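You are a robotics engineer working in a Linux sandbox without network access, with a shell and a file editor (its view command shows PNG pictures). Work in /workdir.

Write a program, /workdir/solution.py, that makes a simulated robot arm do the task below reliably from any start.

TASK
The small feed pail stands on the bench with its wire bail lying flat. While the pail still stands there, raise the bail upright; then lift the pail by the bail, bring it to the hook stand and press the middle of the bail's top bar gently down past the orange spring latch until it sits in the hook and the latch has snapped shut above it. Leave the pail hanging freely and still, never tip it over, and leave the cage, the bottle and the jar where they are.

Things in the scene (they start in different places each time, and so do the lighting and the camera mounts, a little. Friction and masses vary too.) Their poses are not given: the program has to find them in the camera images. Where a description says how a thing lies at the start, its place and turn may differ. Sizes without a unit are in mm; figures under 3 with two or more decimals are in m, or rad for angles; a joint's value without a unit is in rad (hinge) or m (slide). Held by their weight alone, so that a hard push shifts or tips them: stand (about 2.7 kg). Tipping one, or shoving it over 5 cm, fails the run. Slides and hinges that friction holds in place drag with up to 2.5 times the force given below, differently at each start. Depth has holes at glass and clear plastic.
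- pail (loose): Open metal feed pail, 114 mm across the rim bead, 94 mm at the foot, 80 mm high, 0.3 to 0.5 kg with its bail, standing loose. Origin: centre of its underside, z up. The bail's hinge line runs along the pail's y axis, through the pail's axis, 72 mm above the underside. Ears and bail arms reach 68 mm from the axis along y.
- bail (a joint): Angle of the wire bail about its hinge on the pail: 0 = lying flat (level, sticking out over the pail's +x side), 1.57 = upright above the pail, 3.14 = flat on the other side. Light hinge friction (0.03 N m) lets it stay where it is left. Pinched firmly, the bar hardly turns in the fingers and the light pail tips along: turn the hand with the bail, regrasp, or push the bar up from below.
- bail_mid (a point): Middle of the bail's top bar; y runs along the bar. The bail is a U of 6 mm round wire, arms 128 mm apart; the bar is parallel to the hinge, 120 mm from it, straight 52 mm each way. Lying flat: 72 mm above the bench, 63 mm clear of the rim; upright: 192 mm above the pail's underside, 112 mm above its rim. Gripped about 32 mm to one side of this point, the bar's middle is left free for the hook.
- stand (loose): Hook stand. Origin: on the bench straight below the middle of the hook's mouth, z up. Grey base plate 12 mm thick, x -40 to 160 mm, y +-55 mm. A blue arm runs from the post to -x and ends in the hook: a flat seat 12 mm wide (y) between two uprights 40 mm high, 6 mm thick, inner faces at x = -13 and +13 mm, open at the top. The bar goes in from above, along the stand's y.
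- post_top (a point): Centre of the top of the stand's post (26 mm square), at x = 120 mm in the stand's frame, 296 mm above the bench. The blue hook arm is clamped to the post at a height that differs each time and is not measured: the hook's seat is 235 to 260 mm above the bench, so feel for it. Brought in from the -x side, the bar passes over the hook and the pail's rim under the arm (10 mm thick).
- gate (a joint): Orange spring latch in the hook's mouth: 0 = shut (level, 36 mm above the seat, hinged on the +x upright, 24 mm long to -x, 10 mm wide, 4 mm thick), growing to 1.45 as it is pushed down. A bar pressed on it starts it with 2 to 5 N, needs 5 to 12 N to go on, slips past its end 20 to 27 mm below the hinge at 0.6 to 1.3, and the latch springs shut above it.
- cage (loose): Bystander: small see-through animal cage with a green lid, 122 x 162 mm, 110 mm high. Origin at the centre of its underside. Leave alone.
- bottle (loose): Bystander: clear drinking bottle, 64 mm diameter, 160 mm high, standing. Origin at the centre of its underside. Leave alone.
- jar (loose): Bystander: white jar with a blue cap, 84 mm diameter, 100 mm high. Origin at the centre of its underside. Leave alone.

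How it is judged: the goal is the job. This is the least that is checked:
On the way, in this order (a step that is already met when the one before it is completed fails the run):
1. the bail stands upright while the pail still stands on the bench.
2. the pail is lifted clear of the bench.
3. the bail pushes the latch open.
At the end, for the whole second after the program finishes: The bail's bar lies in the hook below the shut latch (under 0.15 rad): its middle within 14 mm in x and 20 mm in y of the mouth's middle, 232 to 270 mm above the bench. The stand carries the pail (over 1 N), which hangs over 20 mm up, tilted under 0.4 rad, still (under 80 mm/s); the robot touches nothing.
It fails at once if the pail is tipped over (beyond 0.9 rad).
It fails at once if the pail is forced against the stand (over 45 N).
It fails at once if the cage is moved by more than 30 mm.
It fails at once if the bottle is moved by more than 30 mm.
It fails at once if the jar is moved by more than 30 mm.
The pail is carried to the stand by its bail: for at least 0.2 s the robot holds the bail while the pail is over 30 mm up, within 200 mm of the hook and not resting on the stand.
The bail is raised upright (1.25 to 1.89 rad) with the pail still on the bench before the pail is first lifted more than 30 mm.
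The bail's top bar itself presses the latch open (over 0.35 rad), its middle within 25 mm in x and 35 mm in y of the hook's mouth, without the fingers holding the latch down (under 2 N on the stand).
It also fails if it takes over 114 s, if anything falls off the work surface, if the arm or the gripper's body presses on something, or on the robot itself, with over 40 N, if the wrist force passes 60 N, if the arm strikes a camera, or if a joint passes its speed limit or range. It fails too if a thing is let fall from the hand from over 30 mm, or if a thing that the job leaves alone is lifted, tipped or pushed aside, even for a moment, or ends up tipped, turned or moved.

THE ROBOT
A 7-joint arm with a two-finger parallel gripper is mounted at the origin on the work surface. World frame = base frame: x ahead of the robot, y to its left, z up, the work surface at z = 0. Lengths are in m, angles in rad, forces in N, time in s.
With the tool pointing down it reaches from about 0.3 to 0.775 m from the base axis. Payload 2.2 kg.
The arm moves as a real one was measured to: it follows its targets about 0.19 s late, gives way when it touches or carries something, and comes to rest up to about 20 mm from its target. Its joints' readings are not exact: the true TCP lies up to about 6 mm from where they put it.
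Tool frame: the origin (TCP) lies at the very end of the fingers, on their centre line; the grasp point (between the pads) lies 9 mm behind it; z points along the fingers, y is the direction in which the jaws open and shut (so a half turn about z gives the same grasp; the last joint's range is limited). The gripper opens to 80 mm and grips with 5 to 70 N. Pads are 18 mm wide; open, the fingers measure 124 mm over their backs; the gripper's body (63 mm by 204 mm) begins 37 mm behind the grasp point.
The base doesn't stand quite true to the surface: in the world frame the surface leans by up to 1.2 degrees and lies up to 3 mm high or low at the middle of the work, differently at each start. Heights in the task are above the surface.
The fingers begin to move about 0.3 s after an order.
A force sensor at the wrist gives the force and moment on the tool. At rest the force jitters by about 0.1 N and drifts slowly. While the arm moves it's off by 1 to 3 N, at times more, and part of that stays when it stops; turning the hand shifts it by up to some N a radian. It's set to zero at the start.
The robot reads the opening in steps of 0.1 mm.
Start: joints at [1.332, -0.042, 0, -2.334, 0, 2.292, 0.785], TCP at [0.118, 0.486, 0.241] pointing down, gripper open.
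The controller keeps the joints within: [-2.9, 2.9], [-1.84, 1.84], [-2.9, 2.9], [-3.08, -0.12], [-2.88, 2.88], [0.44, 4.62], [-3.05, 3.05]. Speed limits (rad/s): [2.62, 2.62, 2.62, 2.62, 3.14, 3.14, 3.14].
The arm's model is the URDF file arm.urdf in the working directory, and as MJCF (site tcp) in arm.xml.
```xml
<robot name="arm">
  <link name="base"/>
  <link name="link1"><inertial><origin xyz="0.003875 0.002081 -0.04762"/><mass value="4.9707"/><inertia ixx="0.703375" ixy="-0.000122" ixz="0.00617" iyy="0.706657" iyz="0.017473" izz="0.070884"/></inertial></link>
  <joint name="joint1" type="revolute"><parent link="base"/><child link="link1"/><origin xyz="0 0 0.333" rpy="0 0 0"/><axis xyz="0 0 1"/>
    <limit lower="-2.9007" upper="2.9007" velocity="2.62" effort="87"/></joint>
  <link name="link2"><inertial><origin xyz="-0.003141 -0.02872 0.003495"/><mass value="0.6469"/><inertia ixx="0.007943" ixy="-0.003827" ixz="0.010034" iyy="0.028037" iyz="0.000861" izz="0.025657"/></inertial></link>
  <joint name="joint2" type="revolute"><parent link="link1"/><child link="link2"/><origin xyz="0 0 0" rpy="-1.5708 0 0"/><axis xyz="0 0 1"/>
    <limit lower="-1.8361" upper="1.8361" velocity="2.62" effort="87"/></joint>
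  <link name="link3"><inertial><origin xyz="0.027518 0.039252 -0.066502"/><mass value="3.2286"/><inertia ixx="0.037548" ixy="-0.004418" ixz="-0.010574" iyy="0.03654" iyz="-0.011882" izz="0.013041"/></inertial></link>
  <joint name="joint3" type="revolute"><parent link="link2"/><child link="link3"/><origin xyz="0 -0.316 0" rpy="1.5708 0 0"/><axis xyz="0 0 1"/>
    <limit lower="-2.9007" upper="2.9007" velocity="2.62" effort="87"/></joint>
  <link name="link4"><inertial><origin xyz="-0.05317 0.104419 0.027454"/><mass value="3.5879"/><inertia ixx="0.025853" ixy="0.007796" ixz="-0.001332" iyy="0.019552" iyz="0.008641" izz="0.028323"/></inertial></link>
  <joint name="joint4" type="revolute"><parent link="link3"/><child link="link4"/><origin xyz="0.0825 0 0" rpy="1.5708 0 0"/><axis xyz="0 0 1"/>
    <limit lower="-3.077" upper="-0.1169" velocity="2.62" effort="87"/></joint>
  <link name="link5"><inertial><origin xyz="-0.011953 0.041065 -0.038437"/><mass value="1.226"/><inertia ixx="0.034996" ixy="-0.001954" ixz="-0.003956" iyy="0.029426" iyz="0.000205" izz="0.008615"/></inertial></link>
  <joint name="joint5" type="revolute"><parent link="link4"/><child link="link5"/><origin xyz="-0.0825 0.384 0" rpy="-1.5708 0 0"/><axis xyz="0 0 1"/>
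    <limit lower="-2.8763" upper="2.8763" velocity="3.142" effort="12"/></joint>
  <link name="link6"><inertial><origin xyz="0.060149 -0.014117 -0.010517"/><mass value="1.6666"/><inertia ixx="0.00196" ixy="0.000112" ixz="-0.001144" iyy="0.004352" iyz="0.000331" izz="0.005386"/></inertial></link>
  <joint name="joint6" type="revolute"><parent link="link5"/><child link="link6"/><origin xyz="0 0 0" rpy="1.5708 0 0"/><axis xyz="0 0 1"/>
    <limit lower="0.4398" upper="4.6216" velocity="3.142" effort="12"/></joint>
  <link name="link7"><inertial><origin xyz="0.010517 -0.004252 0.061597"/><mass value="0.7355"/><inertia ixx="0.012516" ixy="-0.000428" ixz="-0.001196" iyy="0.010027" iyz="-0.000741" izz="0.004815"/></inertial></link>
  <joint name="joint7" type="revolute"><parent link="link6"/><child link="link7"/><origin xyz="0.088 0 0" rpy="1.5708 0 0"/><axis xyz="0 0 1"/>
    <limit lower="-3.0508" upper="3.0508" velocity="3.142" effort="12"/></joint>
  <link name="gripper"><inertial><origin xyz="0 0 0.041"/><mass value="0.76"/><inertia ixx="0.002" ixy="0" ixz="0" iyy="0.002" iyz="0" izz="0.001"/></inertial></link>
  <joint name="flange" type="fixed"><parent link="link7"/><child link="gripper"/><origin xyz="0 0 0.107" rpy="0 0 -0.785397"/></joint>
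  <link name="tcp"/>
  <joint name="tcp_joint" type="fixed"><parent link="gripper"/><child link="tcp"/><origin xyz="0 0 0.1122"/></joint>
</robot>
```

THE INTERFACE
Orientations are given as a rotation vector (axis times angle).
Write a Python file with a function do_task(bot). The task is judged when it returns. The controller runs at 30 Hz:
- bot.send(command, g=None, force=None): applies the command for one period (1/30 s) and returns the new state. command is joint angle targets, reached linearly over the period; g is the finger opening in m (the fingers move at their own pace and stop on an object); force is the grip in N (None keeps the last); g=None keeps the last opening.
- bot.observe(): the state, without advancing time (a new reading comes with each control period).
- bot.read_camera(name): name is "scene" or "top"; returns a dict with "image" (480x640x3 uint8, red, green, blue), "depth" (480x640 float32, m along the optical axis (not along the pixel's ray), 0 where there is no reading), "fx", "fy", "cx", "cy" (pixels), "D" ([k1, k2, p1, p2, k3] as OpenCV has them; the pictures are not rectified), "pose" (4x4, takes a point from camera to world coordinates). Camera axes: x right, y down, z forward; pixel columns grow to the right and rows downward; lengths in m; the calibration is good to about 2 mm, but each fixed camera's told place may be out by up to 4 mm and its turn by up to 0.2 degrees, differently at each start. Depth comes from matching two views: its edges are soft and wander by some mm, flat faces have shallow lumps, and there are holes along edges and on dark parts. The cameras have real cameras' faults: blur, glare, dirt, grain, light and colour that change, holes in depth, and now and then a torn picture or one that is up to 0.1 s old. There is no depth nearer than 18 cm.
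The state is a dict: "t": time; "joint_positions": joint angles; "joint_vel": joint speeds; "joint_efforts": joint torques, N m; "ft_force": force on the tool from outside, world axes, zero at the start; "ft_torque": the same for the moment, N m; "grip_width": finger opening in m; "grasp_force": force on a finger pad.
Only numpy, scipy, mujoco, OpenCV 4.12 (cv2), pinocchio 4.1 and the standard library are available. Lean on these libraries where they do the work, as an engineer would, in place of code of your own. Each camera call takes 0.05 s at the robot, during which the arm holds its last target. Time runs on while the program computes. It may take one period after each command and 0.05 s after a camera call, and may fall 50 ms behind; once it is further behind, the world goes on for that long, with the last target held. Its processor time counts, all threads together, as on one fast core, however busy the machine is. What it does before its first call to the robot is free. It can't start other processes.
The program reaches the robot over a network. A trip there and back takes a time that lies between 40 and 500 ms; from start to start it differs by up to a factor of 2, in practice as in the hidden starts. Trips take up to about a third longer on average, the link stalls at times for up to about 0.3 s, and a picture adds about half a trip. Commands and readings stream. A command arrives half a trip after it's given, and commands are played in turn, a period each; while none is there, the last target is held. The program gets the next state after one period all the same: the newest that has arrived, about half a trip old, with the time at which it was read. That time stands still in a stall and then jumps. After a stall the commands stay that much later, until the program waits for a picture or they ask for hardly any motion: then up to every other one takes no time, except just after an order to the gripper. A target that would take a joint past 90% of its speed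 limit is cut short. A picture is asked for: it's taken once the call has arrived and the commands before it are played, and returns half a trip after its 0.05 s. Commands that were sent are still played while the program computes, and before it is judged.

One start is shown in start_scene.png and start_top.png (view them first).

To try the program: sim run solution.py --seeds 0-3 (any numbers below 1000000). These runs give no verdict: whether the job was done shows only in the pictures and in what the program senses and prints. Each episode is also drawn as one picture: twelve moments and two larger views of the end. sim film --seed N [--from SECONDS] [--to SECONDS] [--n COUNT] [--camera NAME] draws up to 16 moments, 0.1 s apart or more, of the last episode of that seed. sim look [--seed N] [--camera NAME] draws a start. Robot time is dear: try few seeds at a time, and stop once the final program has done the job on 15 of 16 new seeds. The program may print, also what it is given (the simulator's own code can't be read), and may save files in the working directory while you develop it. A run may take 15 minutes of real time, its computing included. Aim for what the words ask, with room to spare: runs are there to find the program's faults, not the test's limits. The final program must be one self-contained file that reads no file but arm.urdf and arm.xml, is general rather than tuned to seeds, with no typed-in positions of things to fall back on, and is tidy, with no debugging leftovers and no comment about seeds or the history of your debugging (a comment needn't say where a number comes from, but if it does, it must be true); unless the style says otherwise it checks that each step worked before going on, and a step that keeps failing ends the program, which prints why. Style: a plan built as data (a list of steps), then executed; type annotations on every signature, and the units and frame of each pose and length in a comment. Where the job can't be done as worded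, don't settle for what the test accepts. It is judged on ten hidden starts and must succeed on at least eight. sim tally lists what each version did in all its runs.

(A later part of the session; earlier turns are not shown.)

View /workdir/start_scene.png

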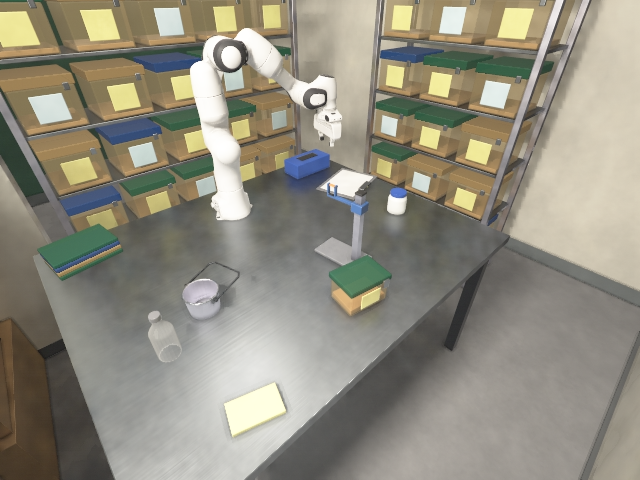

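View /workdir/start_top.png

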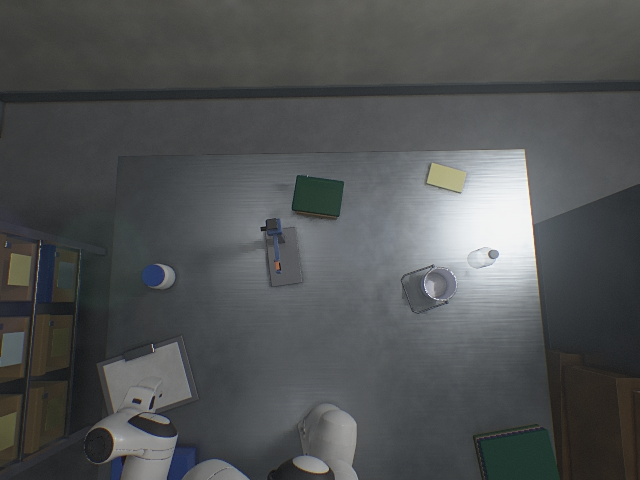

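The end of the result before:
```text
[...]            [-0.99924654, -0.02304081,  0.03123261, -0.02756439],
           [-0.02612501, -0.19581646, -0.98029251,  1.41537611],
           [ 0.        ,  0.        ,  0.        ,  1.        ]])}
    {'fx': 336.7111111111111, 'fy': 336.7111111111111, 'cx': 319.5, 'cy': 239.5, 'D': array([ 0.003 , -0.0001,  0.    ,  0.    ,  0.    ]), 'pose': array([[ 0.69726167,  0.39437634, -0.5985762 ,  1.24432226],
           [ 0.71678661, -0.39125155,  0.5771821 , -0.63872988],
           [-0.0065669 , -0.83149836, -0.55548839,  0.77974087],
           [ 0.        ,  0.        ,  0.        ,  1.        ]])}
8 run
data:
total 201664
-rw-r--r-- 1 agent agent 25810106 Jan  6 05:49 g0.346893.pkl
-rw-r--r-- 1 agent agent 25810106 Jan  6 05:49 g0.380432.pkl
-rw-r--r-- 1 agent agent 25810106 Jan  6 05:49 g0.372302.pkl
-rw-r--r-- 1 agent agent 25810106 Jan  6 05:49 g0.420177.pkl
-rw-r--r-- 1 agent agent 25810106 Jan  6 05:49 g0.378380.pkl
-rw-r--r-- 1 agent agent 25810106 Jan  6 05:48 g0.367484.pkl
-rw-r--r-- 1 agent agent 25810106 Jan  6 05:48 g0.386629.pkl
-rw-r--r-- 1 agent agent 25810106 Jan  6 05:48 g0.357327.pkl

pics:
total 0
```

```bash
cd /workdir/data; i=0; for x in 0.378380 0.386629 0.367484 0.357327 0.380432 0.372302 0.420177 0.346893; do mv g$x.pkl s$i.pkl; i=$((i+1)); done; cd ..; cat > v1.py <<'E'
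import pickle,numpy as np,cv2
T=[];S=[]
for i in range(8):
    d=pickle.load(open(f'data/s{i}.pkl','rb'))
    T.append(d['top'][0]['image'][130:400,80:560]); S.append(d['scene'][0]['image'][130:400,20:500])
for n,A in(('t',T),('s',S)):
    cv2.imwrite(f'{n}.png',np.vstack([np.hstack(A[i:i+2]) for i in range(0,8,2)])[...,::-1])
E
python v1.py
```

View /workdir/t.png

View /workdir/s.png

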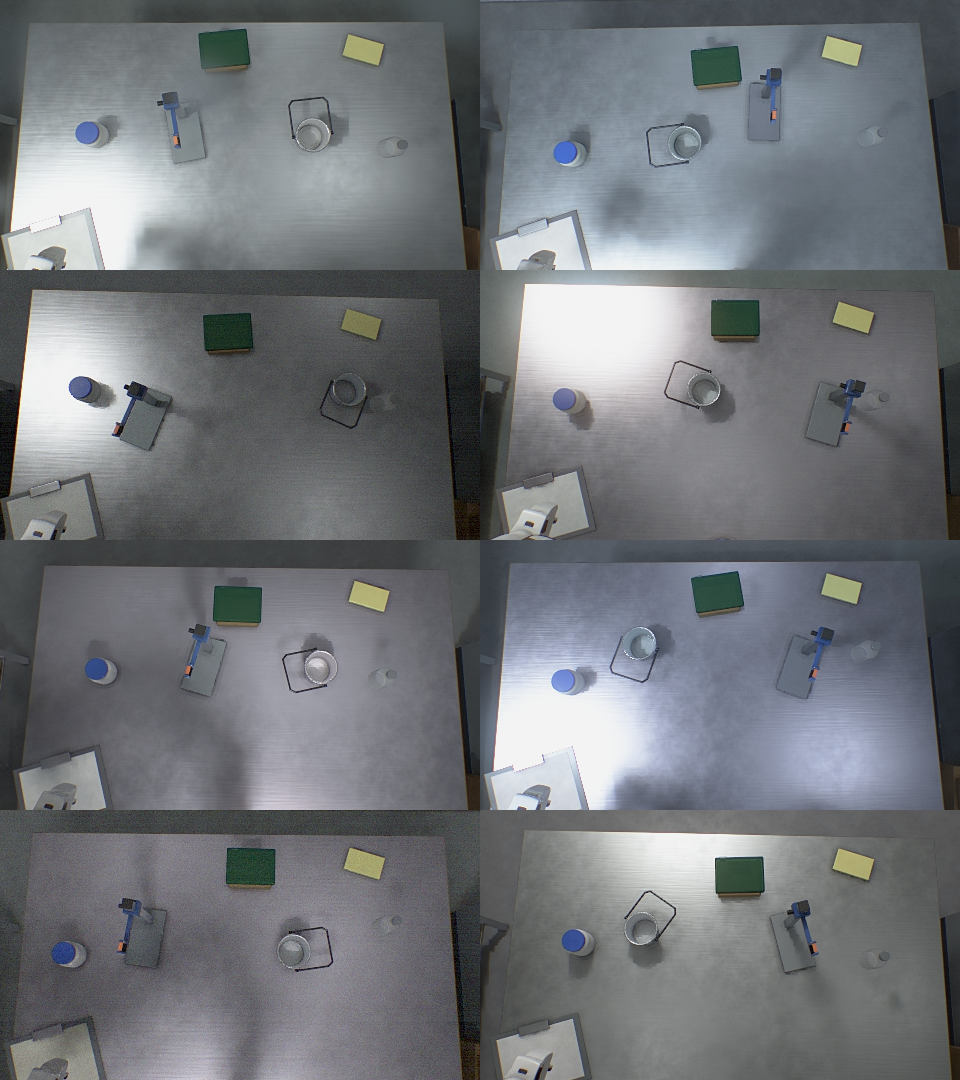

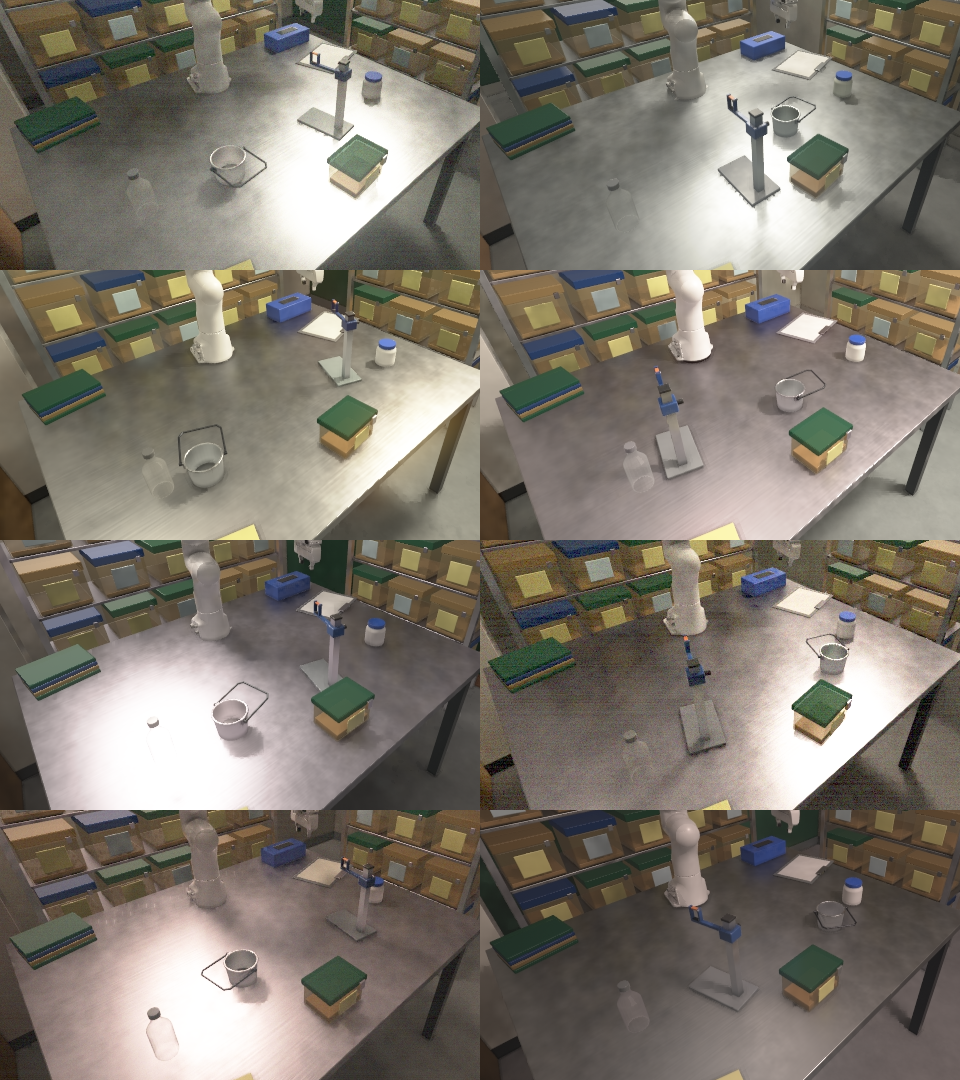

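```bash
cd /workdir; cat > v2.py <<'E'
import pickle,numpy as np,cv2,warnings
warnings.simplefilter('ignore')
def load(i,c):
    d=pickle.load(open(f'data/s{i}.pkl','rb'))[c]
    img=np.median([f['image'] for f in d],0).astype(np.uint8)
    D=np.array([f['depth'] for f in d]);D[D==0]=np.nan
    D=np.nanmedian(D,0); f=d[0]
    u,v=np.meshgrid(np.arange(640),np.arange(480))
    P=np.stack([(u-f['cx'])/f['fx']*D,(v-f['cy'])/f['fy']*D,D],-1)@f['pose'][:3,:3].T+f['pose'][:3,3]
    return img,P,f
if __name__=='__main__':
  rows=[]
  for i,c,(x,y) in [(0,'top',(260,255)),(0,'top',(392,255)),(3,'top',(435,270)),(0,'scene',(350,225)),(0,'scene',(255,295)),(3,'scene',(210,270))]:
    img,P,f=load(i,c)
    h=np.nan_to_num(P[...,2],nan=-1)
    col=cv2.applyColorMap(np.clip((h+.02)/.33*255,0,255).astype(np.uint8),cv2.COLORMAP_TURBO)[...,::-1].copy();col[h==-1]=0
    s=np.s_[y-55:y+55,x-50:x+50]
    rows.append(cv2.resize(np.hstack([img[s],col[s]]),None,fx=4,fy=4,interpolation=cv2.INTER_CUBIC))
  cv2.imwrite('t.png',np.hstack([np.vstack(rows[:3]),np.vstack(rows[3:])])[...,::-1])
E
python v2.py
```

View /workdir/t.png

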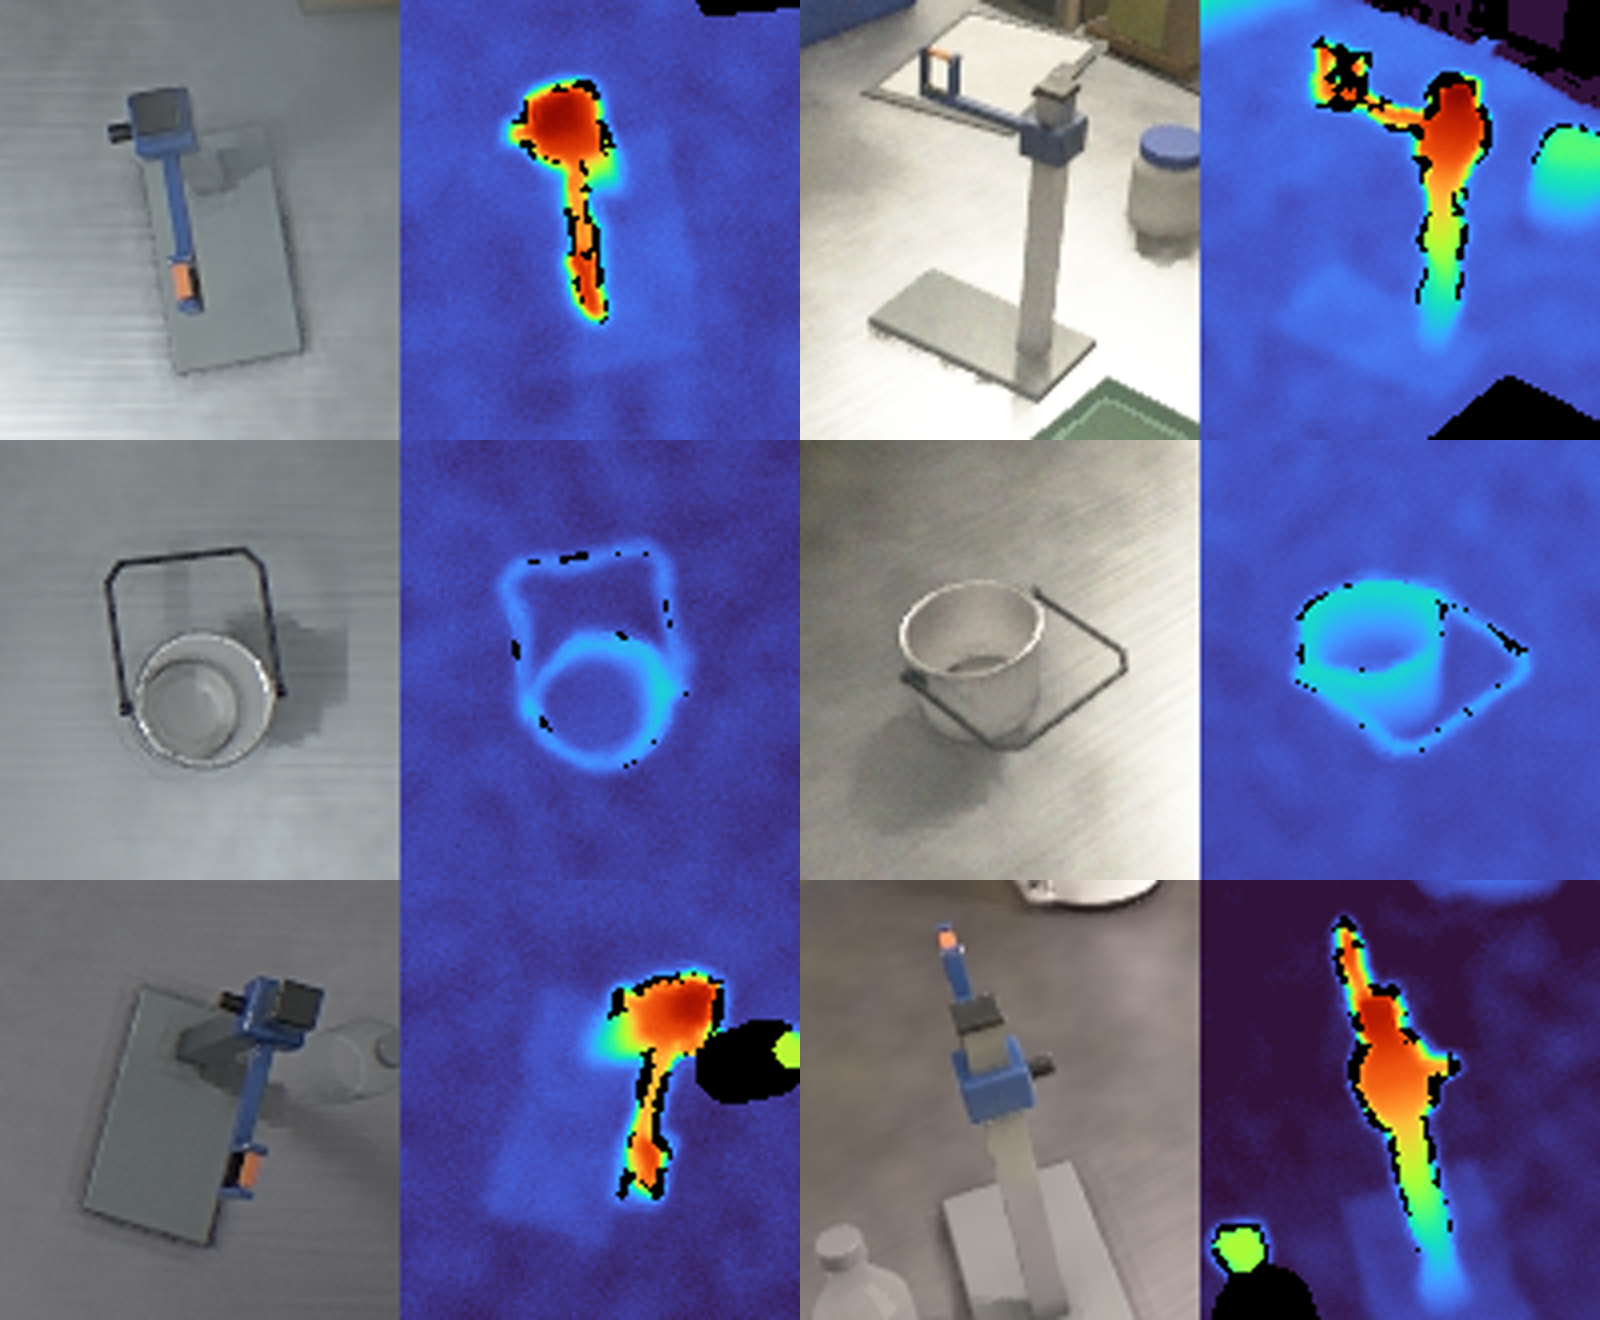

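```bash
cd /workdir; cat > exp1.py <<'E'
import numpy as np, pickle, mujoco
from scipy.spatial.transform import Rotation as Ro
m=mujoco.MjModel.from_xml_path('arm.xml');d=mujoco.MjData(m)
def fk(q):
    d.qpos[:]=q;mujoco.mj_kinematics(m,d);mujoco.mj_comPos(m,d)
    J=np.zeros((6,7));mujoco.mj_jacSite(m,d,J[:3],J[3:],0)
    return d.site_xpos[0].copy(),d.site_xmat[0].reshape(3,3).copy(),J
def ik(p,R,q):
    q=q.copy()
    for i in range(20):
        a,B,J=fk(q);e=np.r_[p-a,Ro.from_matrix(R@B.T).as_rotvec()]
        if np.abs(e).max()<1e-6:break
        q+=J.T@np.linalg.solve(J@J.T+1e-5*np.eye(6),e)
    return q
def do_task(bot):
    s=bot.observe();q=s['joint_positions'].copy();L=[];pics=[]
    p,R,_=fk(q)
    def go(p1,R1,T,hold,lin=False,g=None):
        nonlocal p,R,q
        n=int(T*30);rv=Ro.from_matrix(R1@R.T).as_rotvec()
        for i in range(n+int(hold*30)):
            u=min(1,(i+1)/n)
            if not lin:u=u*u*u*(10-15*u+6*u*u)
            q=ik(p+(p1-p)*u,Ro.from_rotvec(rv*u).as_matrix()@R,q)
            s=bot.send(q,g);L.append((q.copy(),s))
        p,R=np.array(p1),R1
    Rd=Ro.from_euler('z',np.pi/2).as_matrix()@np.diag([1,-1,-1.])
    go(np.array([.118,.486,.42]),R,1.5,1)
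    go(np.array([.45,.1,.42]),Rd,3,2,g=0.006)
    go(p+[.03,0,0],R,5,1.5,True)
    go(p+[-.03,0,0],R,3,1.5,True)
    go(p+[0,0,-.03],R,4,1.5,True)
    go(p+[0,0,.03],R,2,1.5,True)
    go(p+[0,.02,0],R,2,1.5,True)
    go(p,Ro.from_euler('y',.4).as_matrix()@Rd,2,1.5)
    go(p,Ro.from_euler('y',-.4).as_matrix()@Rd,3,1.5)
    pickle.dump(L,open('data/e1.pkl','wb'))
E
sim run exp1.py --seeds 0
cat > plot.py <<'E'
import numpy as np,cv2
def plot(rows,fn='p.png',W=1500,H=220,marks=()):
    ims=[]
    for name,t,Y in rows:
        Y=np.asarray(Y,float).reshape(len(t),-1);im=np.full((H,W,3),255,np.uint8)
        lo,hi=np.nanmin(Y),np.nanmax(Y)+1e-9
        X=lambda a:(60+(a-t[0])/(t[-1]-t[0])*(W-70))
        Z=lambda a:H-15-(a-lo)/(hi-lo)*(H-30)
        st=10**np.floor(np.log10((hi-lo)/2.5)); st*= 5 if (hi-lo)/st>20 else 2 if (hi-lo)/st>10 else 1
        for v in np.arange(np.ceil(lo/st)*st,hi,st):
            cv2.line(im,(60,int(Z(v))),(W,int(Z(v))),(220,)*3);cv2.putText(im,'%.3g'%round(v,6),(2,int(Z(v))+4),0,.4,(0,0,0))
        for v in np.arange(np.ceil(t[0]),t[-1],1 if t[-1]-t[0]<30 else 2):
            cv2.line(im,(int(X(v)),0),(int(X(v)),H),(230,)*3);cv2.putText(im,'%d'%v,(int(X(v)),H-2),0,.35,(0,0,0))
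        for k in range(Y.shape[1]):
            cv2.polylines(im,[np.c_[X(t),Z(Y[:,k])].astype(np.int32)],0,[(0,0,255),(0,160,0),(255,0,0),(0,0,0),(200,0,200),(200,200,0),(0,160,220)][k],1,cv2.LINE_AA)
        cv2.putText(im,name,(70,14),0,.5,(0,0,0));ims.append(im)
    cv2.imwrite(fn,np.vstack(ims))
E
cat > a1.py <<'E'
from exp1 import *;from plot import plot
L=pickle.load(open('data/e1.pkl','rb'))
t=np.arange(len(L))/30;Q=np.array([l[0] for l in L]);M=np.array([l[1]['joint_positions'] for l in L])
pc=np.array([fk(q)[0] for q in Q]);pm=np.array([fk(q)[0] for q in M])
g=lambda k:np.array([l[1][k] for l in L])
k=t>6
plot([('pos',t[k],np.c_[pc-pc[200],pm-pc[200]][k]*1e3),('err mm',t[k],(pm-pc)[k]*1e3),('qerr mrad',t,np.clip((M-Q)*1e3,-25,25)),('F',t,g('ft_force')),('T',t,g('ft_torque')),('lag',t,g('t')-t)])
E
python a1.py
```

View /workdir/p.png

```text
seed 0: ran (40.39 s)
  peaks (forces smoothed over 0.04 s; joint_speed as a share of its limit): {'wrist_N': 0.96, 'joint_speed': 0.22}
seed 0 drawn, picture: /workdir/pics/film_9_0.png
1 run
```

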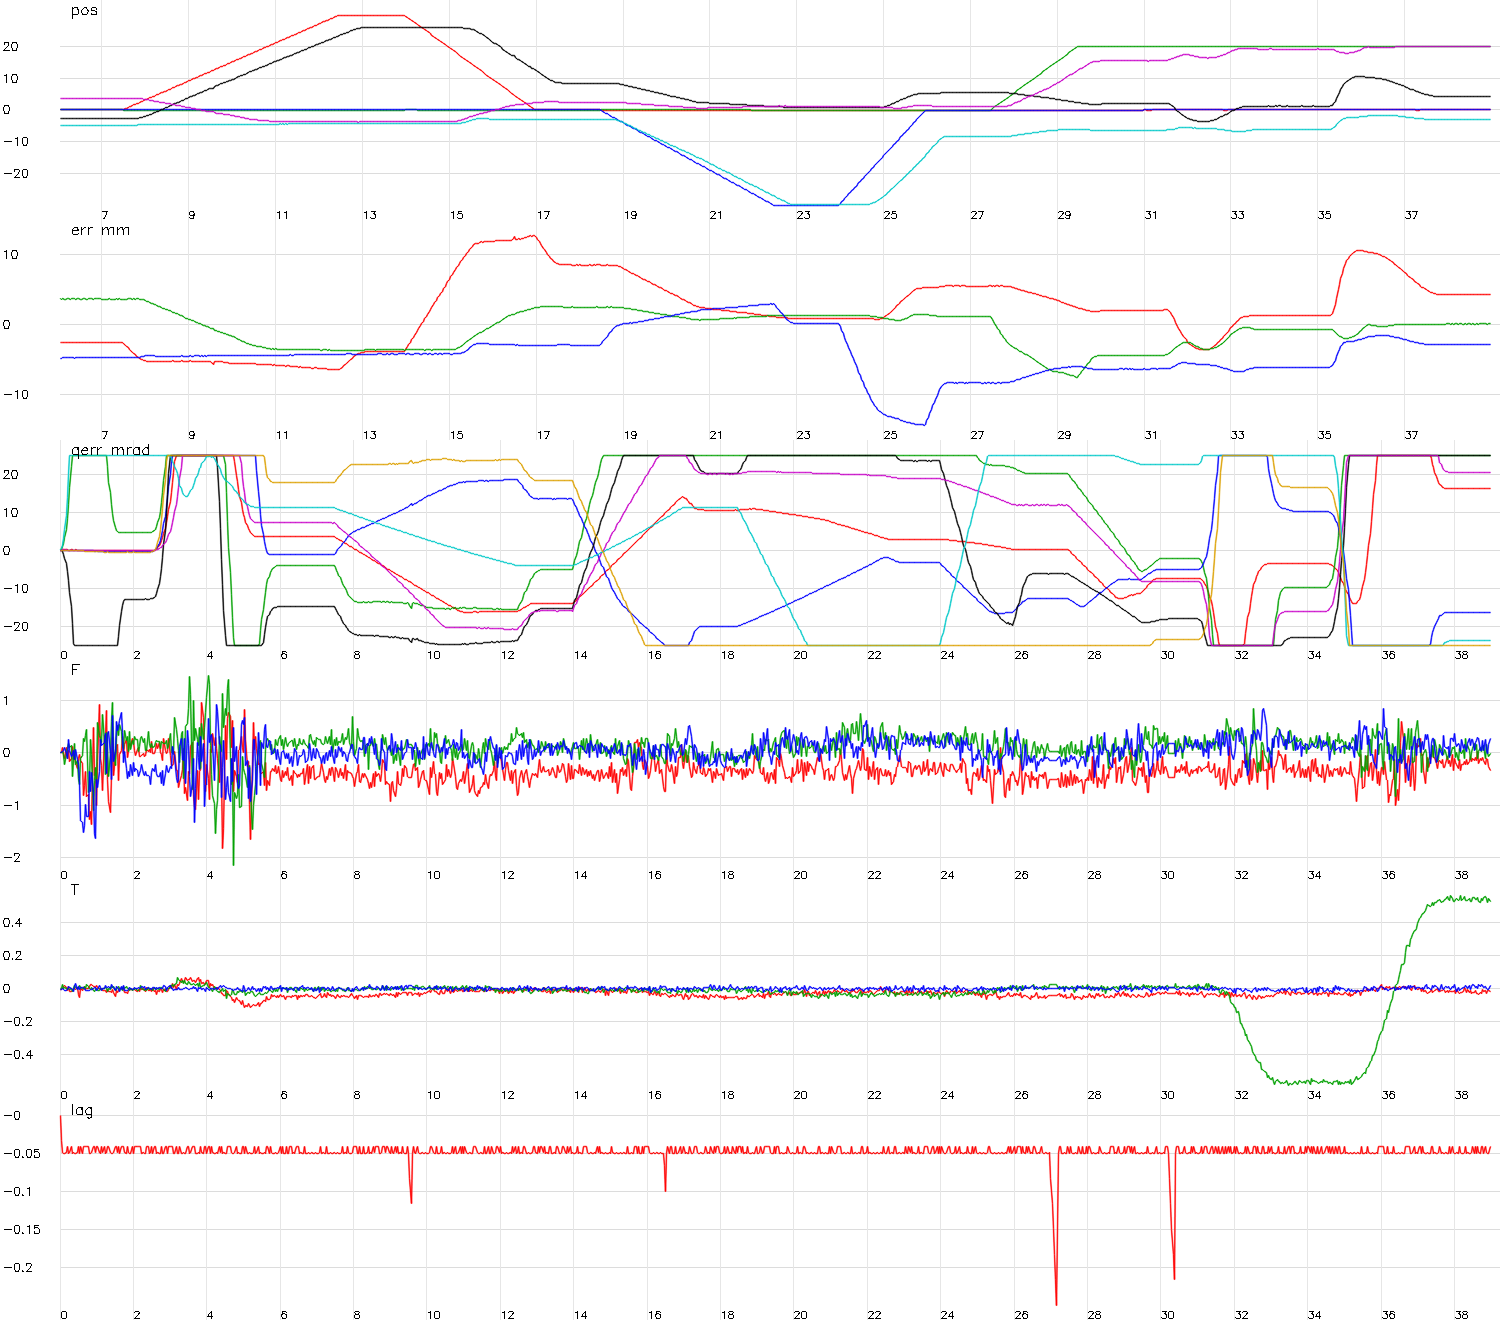

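```bash
cd /workdir; cat > a2.py <<'E'
from exp1 import *;from plot import plot
np.set_printoptions(precision=3,suppress=True,linewidth=150)
L=pickle.load(open('data/e1.pkl','rb'))
g=lambda k:np.array([l[1][k] for l in L])
t=np.arange(len(L))/30;Q=np.array([l[0] for l in L]);M=g('joint_positions');V=g('joint_vel');E=g('joint_efforts');ts=g('t')
G=[];Js=[]
for q in M:
    Js.append(fk(q)[2]);d.qvel[:]=0;mujoco.mj_forward(m,d);G.append(d.qfrc_bias.copy())
G=np.array(G);tau=E-G
best=None
for lag in np.arange(0,.3,.02):
    Qi=np.array([np.interp(ts-lag,t,Q[:,j]) for j in range(7)]).T
    A=[];b=[]
    for i in range(10,len(t)):
        J=Js[i];e=Qi[i]-M[i];Jp=J[:3].T@J[:3];Jr=J[3:].T@J[3:]
        A.append(np.c_[np.diag(e),Jp@e,Jr@e,-np.diag(V[i]),-Jp@V[i],-Jr@V[i],np.eye(7)]);b.append(tau[i])
    A=np.vstack(A);b=np.concatenate(b);x=np.linalg.lstsq(A,b,rcond=None)[0];r=(A@x-b).std();print(round(lag,2),round(r,3),x[:18])
print(x[18:])
plot([('tau%d'%j,t,np.c_[tau[:,j],np.clip(V[:,j]*30,-1,1),np.clip((Q-M)[:,j]*30,-2,2)]) for j in range(7)],H=180)
E
python a2.py
```

View /workdir/p.png

```text
0.0 0.299 [48.109 23.725 41.349 23.535 30.764 19.705 14.236 97.91   2.029 15.496  6.386 11.881  6.962  8.578  4.758  3.849 19.858  0.315]
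0.02 0.275 [ 48.563  25.155  43.664  24.319  32.167  21.084  14.631 116.398   2.357  14.906   6.649  11.834   7.069   8.468   4.843   3.722  22.97    0.388]
0.04 0.25 [ 48.605  26.629  45.872  24.935  33.346  22.313  14.91  136.928   2.77   14.102   6.875  11.646   7.09    8.215   4.819   3.543  25.963   0.476]
0.06 0.224 [ 48.213  28.166  48.012  25.353  34.311  23.384  15.078 159.958   3.277  13.103   7.074  11.334   7.035   7.837   4.693   3.321  28.842   0.579]
0.08 0.197 [ 47.425  29.74   50.002  25.578  35.033  24.237  15.133 184.284   3.864  11.935   7.224  10.884   6.903   7.334   4.455   3.06   31.185   0.692]
0.1 0.171 [ 46.334  31.315  51.774  25.624  35.509  24.856  15.09  208.763   4.5    10.646   7.307  10.288   6.7     6.719   4.114   2.77   32.67    0.802]
0.12 0.147 [ 45.013  32.883  53.342  25.52   35.784  25.27   14.974 232.734   5.161   9.28    7.322   9.571   6.446   6.021   3.692   2.462  33.164   0.905]
0.14 0.128 [ 43.699  34.336  54.577  25.35   35.885  25.495  14.826 253.406   5.771   7.922   7.223   8.723   6.143   5.261   3.206   2.146  32.189   0.98 ]
0.16 0.117 [ 42.469  35.651  55.515  25.143  35.872  25.597  14.672 270.572   6.302   6.6     7.016   7.775   5.807   4.468   2.685   1.83   29.908   1.026]
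0.18 0.115 [ 41.503  36.725  56.123  24.982  35.799  25.622  14.55  282.496   6.703   5.37    6.672   6.746   5.44    3.664   2.149   1.52   26.274   1.034]
0.2 0.122 [ 40.862  37.511  56.434  24.876  35.708  25.618  14.474 289.331   6.959   4.245   6.194   5.658   5.039   2.866   1.61    1.215  21.598   1.004]
0.22 0.135 [ 40.518  38.001  56.505  24.831  35.624  25.611  14.446 291.681   7.083   3.205   5.602   4.537   4.611   2.079   1.076   0.917  16.244   0.947]
0.24 0.149 [ 40.444  38.181  56.411  24.829  35.563  25.611  14.459 290.669   7.101   2.244   4.907   3.395   4.147   1.309   0.548   0.621  10.544   0.863]
0.26 0.163 [ 40.547  38.11   56.205  24.837  35.523  25.623  14.503 287.412   7.039   1.326   4.148   2.248   3.656   0.552   0.024   0.326   4.766   0.767]
0.28 0.177 [ 40.732  37.831  55.954  24.836  35.5    25.636  14.559 283.301   6.939   0.429   3.346   1.1     3.142  -0.196  -0.498   0.03   -0.9     0.661]
[-0.276 -0.265 -0.167  0.254 -0.057  0.054 -0.091]
```

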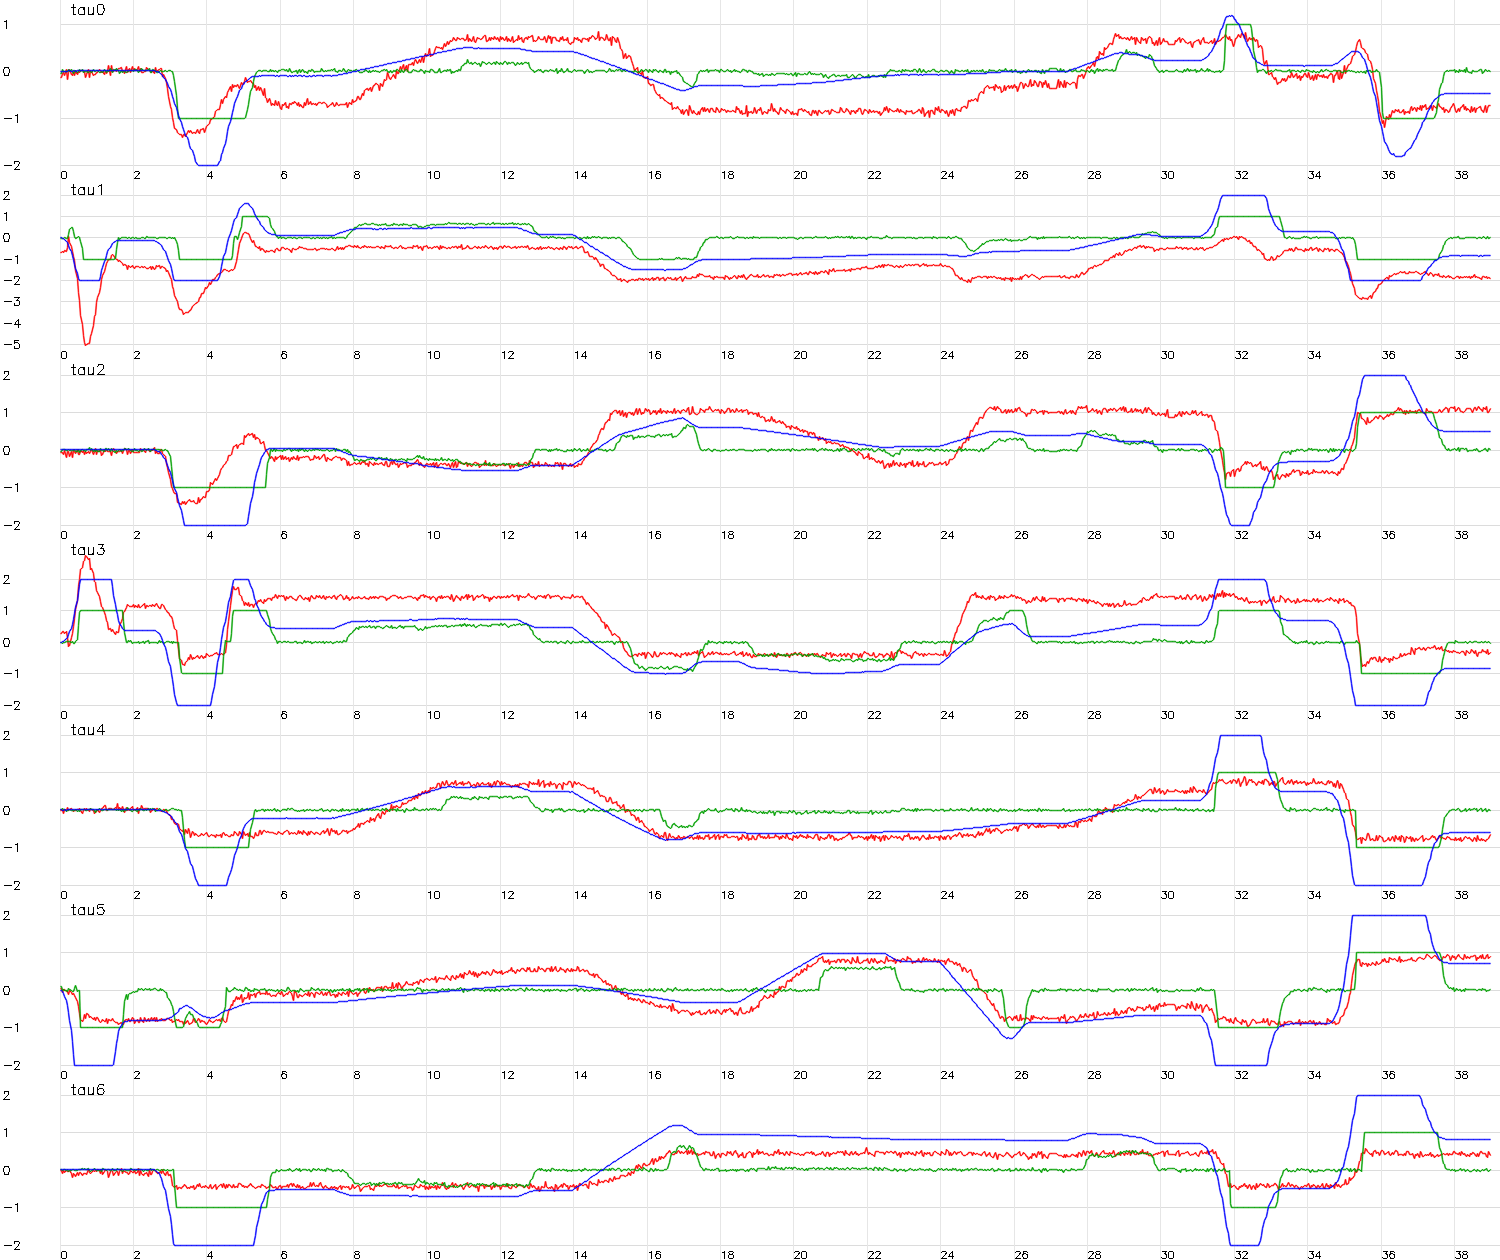

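```bash
cd /workdir; cat > v3.py <<'E'
from v2 import *
np.set_printoptions(precision=1,suppress=True,linewidth=150)
rows=[]
for i in range(8):
  o=[]
  for c in('top','scene'):
    img,P,f=load(i,c);p=P.reshape(-1,3)
    p=p[(p[:,0]>.25)&(p[:,0]<.8)&(abs(p[:,1])<.5)&(abs(p[:,2])<.03)]
    A=np.c_[p[:,0]-.5,p[:,1],np.ones(len(p))];k=np.ones(len(p),bool)
    for th in(.01,.006,.005,.005): w=np.linalg.lstsq(A[k],p[k,2],rcond=None)[0];r=p[:,2]-A@w;k=abs(r)<th
    print(i,c,w*1e3,'rms',round(r[k].std()*1e3,1),round(k.mean(),2),end=' | ')
    if c=='top':
      h=np.nan_to_num(P[...,2]-(P[...,0]-.5)*w[0]-P[...,1]*w[1]-w[2],nan=-1)
      col=cv2.applyColorMap(np.clip((h+.01)/.17*255,0,255).astype(np.uint8),cv2.COLORMAP_TURBO).copy();col[h==-1]=0;rows.append(col[130:400,80:560])
  print()
cv2.imwrite('t.png',np.vstack([np.hstack(rows[i:i+2]) for i in range(0,8,2)]))
rows=[]
for i in range(8):
  o=[]
  img,P,f=load(i,'top')
  r=img[...,0].astype(float)-img[...,2]; r[~(P[...,2]>.15)]=0; r[:140]=0;r[350:]=0;r[:,:130]=0;r[:,520:]=0
  v,u=np.unravel_index(cv2.GaussianBlur(r,(0,0),1.5).argmax(),r.shape);X=P[v,u];print(X*1e3)
  for c in('top','scene'):
    img,P,f=load(i,c);x=np.linalg.inv(f['pose'])@np.r_[X,1];u,v=int(x[0]/x[2]*f['fx']+320),int(x[1]/x[2]*f['fx']+240)
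    dv=-15 if c=='top' else 12;du=0 if c=='top' else 10
    o.append(cv2.resize(img[v+dv-32:v+dv+32,u+du-32:u+du+32],None,fx=6,fy=6,interpolation=cv2.INTER_NEAREST))
  rows.append(np.hstack(o))
cv2.imwrite('s.png',np.vstack([np.hstack(rows[i:i+2]) for i in range(0,8,2)])[...,::-1])
E
python v3.py
```

View /workdir/t.png

View /workdir/s.png

```text
0 top [-0.5 12.3  3.1] rms 2.3 0.88 | 0 scene [-2.9 14.4 11.3] rms 2.0 0.91 | 
1 top [-19.2   3.1  -0.4] rms 2.4 0.86 | 1 scene [-17.4   2.2   5.2] rms 2.1 0.88 | 
2 top [ 6.1 13.6 -4.6] rms 2.4 0.84 | 2 scene [ 1.7 17.9  0.6] rms 2.1 0.89 | 
3 top [19.   3.6 -1.4] rms 2.3 0.86 | 3 scene [20.3  4.3 -9.8] rms 2.1 0.86 | 
4 top [-14.   -3.6  -2.3] rms 2.3 0.87 | 4 scene [-13.8  -1.2   8.6] rms 2.1 0.92 | 
5 top [-0.4 17.2  4. ] rms 2.4 0.88 | 5 scene [-2.1 16.8 -2.7] rms 2.1 0.87 | 
6 top [-13.8  -0.4   7. ] rms 2.3 0.88 | 6 scene [-11.7   4.    6.1] rms 2.1 0.92 | 
7 top [11.2 15.9  5.4] rms 2.3 0.88 | 7 scene [ 5.6 16.2 -3.1] rms 2.1 0.87 | 
[497.4 165.6 269.1]
[ 568.8 -155.3  246.1]
[436.3 334.5 271.8]
[ 433.5 -350.4  249.6]
[534.1 162.2 222.5]
[ 502.4 -274.7  265.4]
[511.1 329.3 253.1]
[ 507.2 -258.6  259.4]
```

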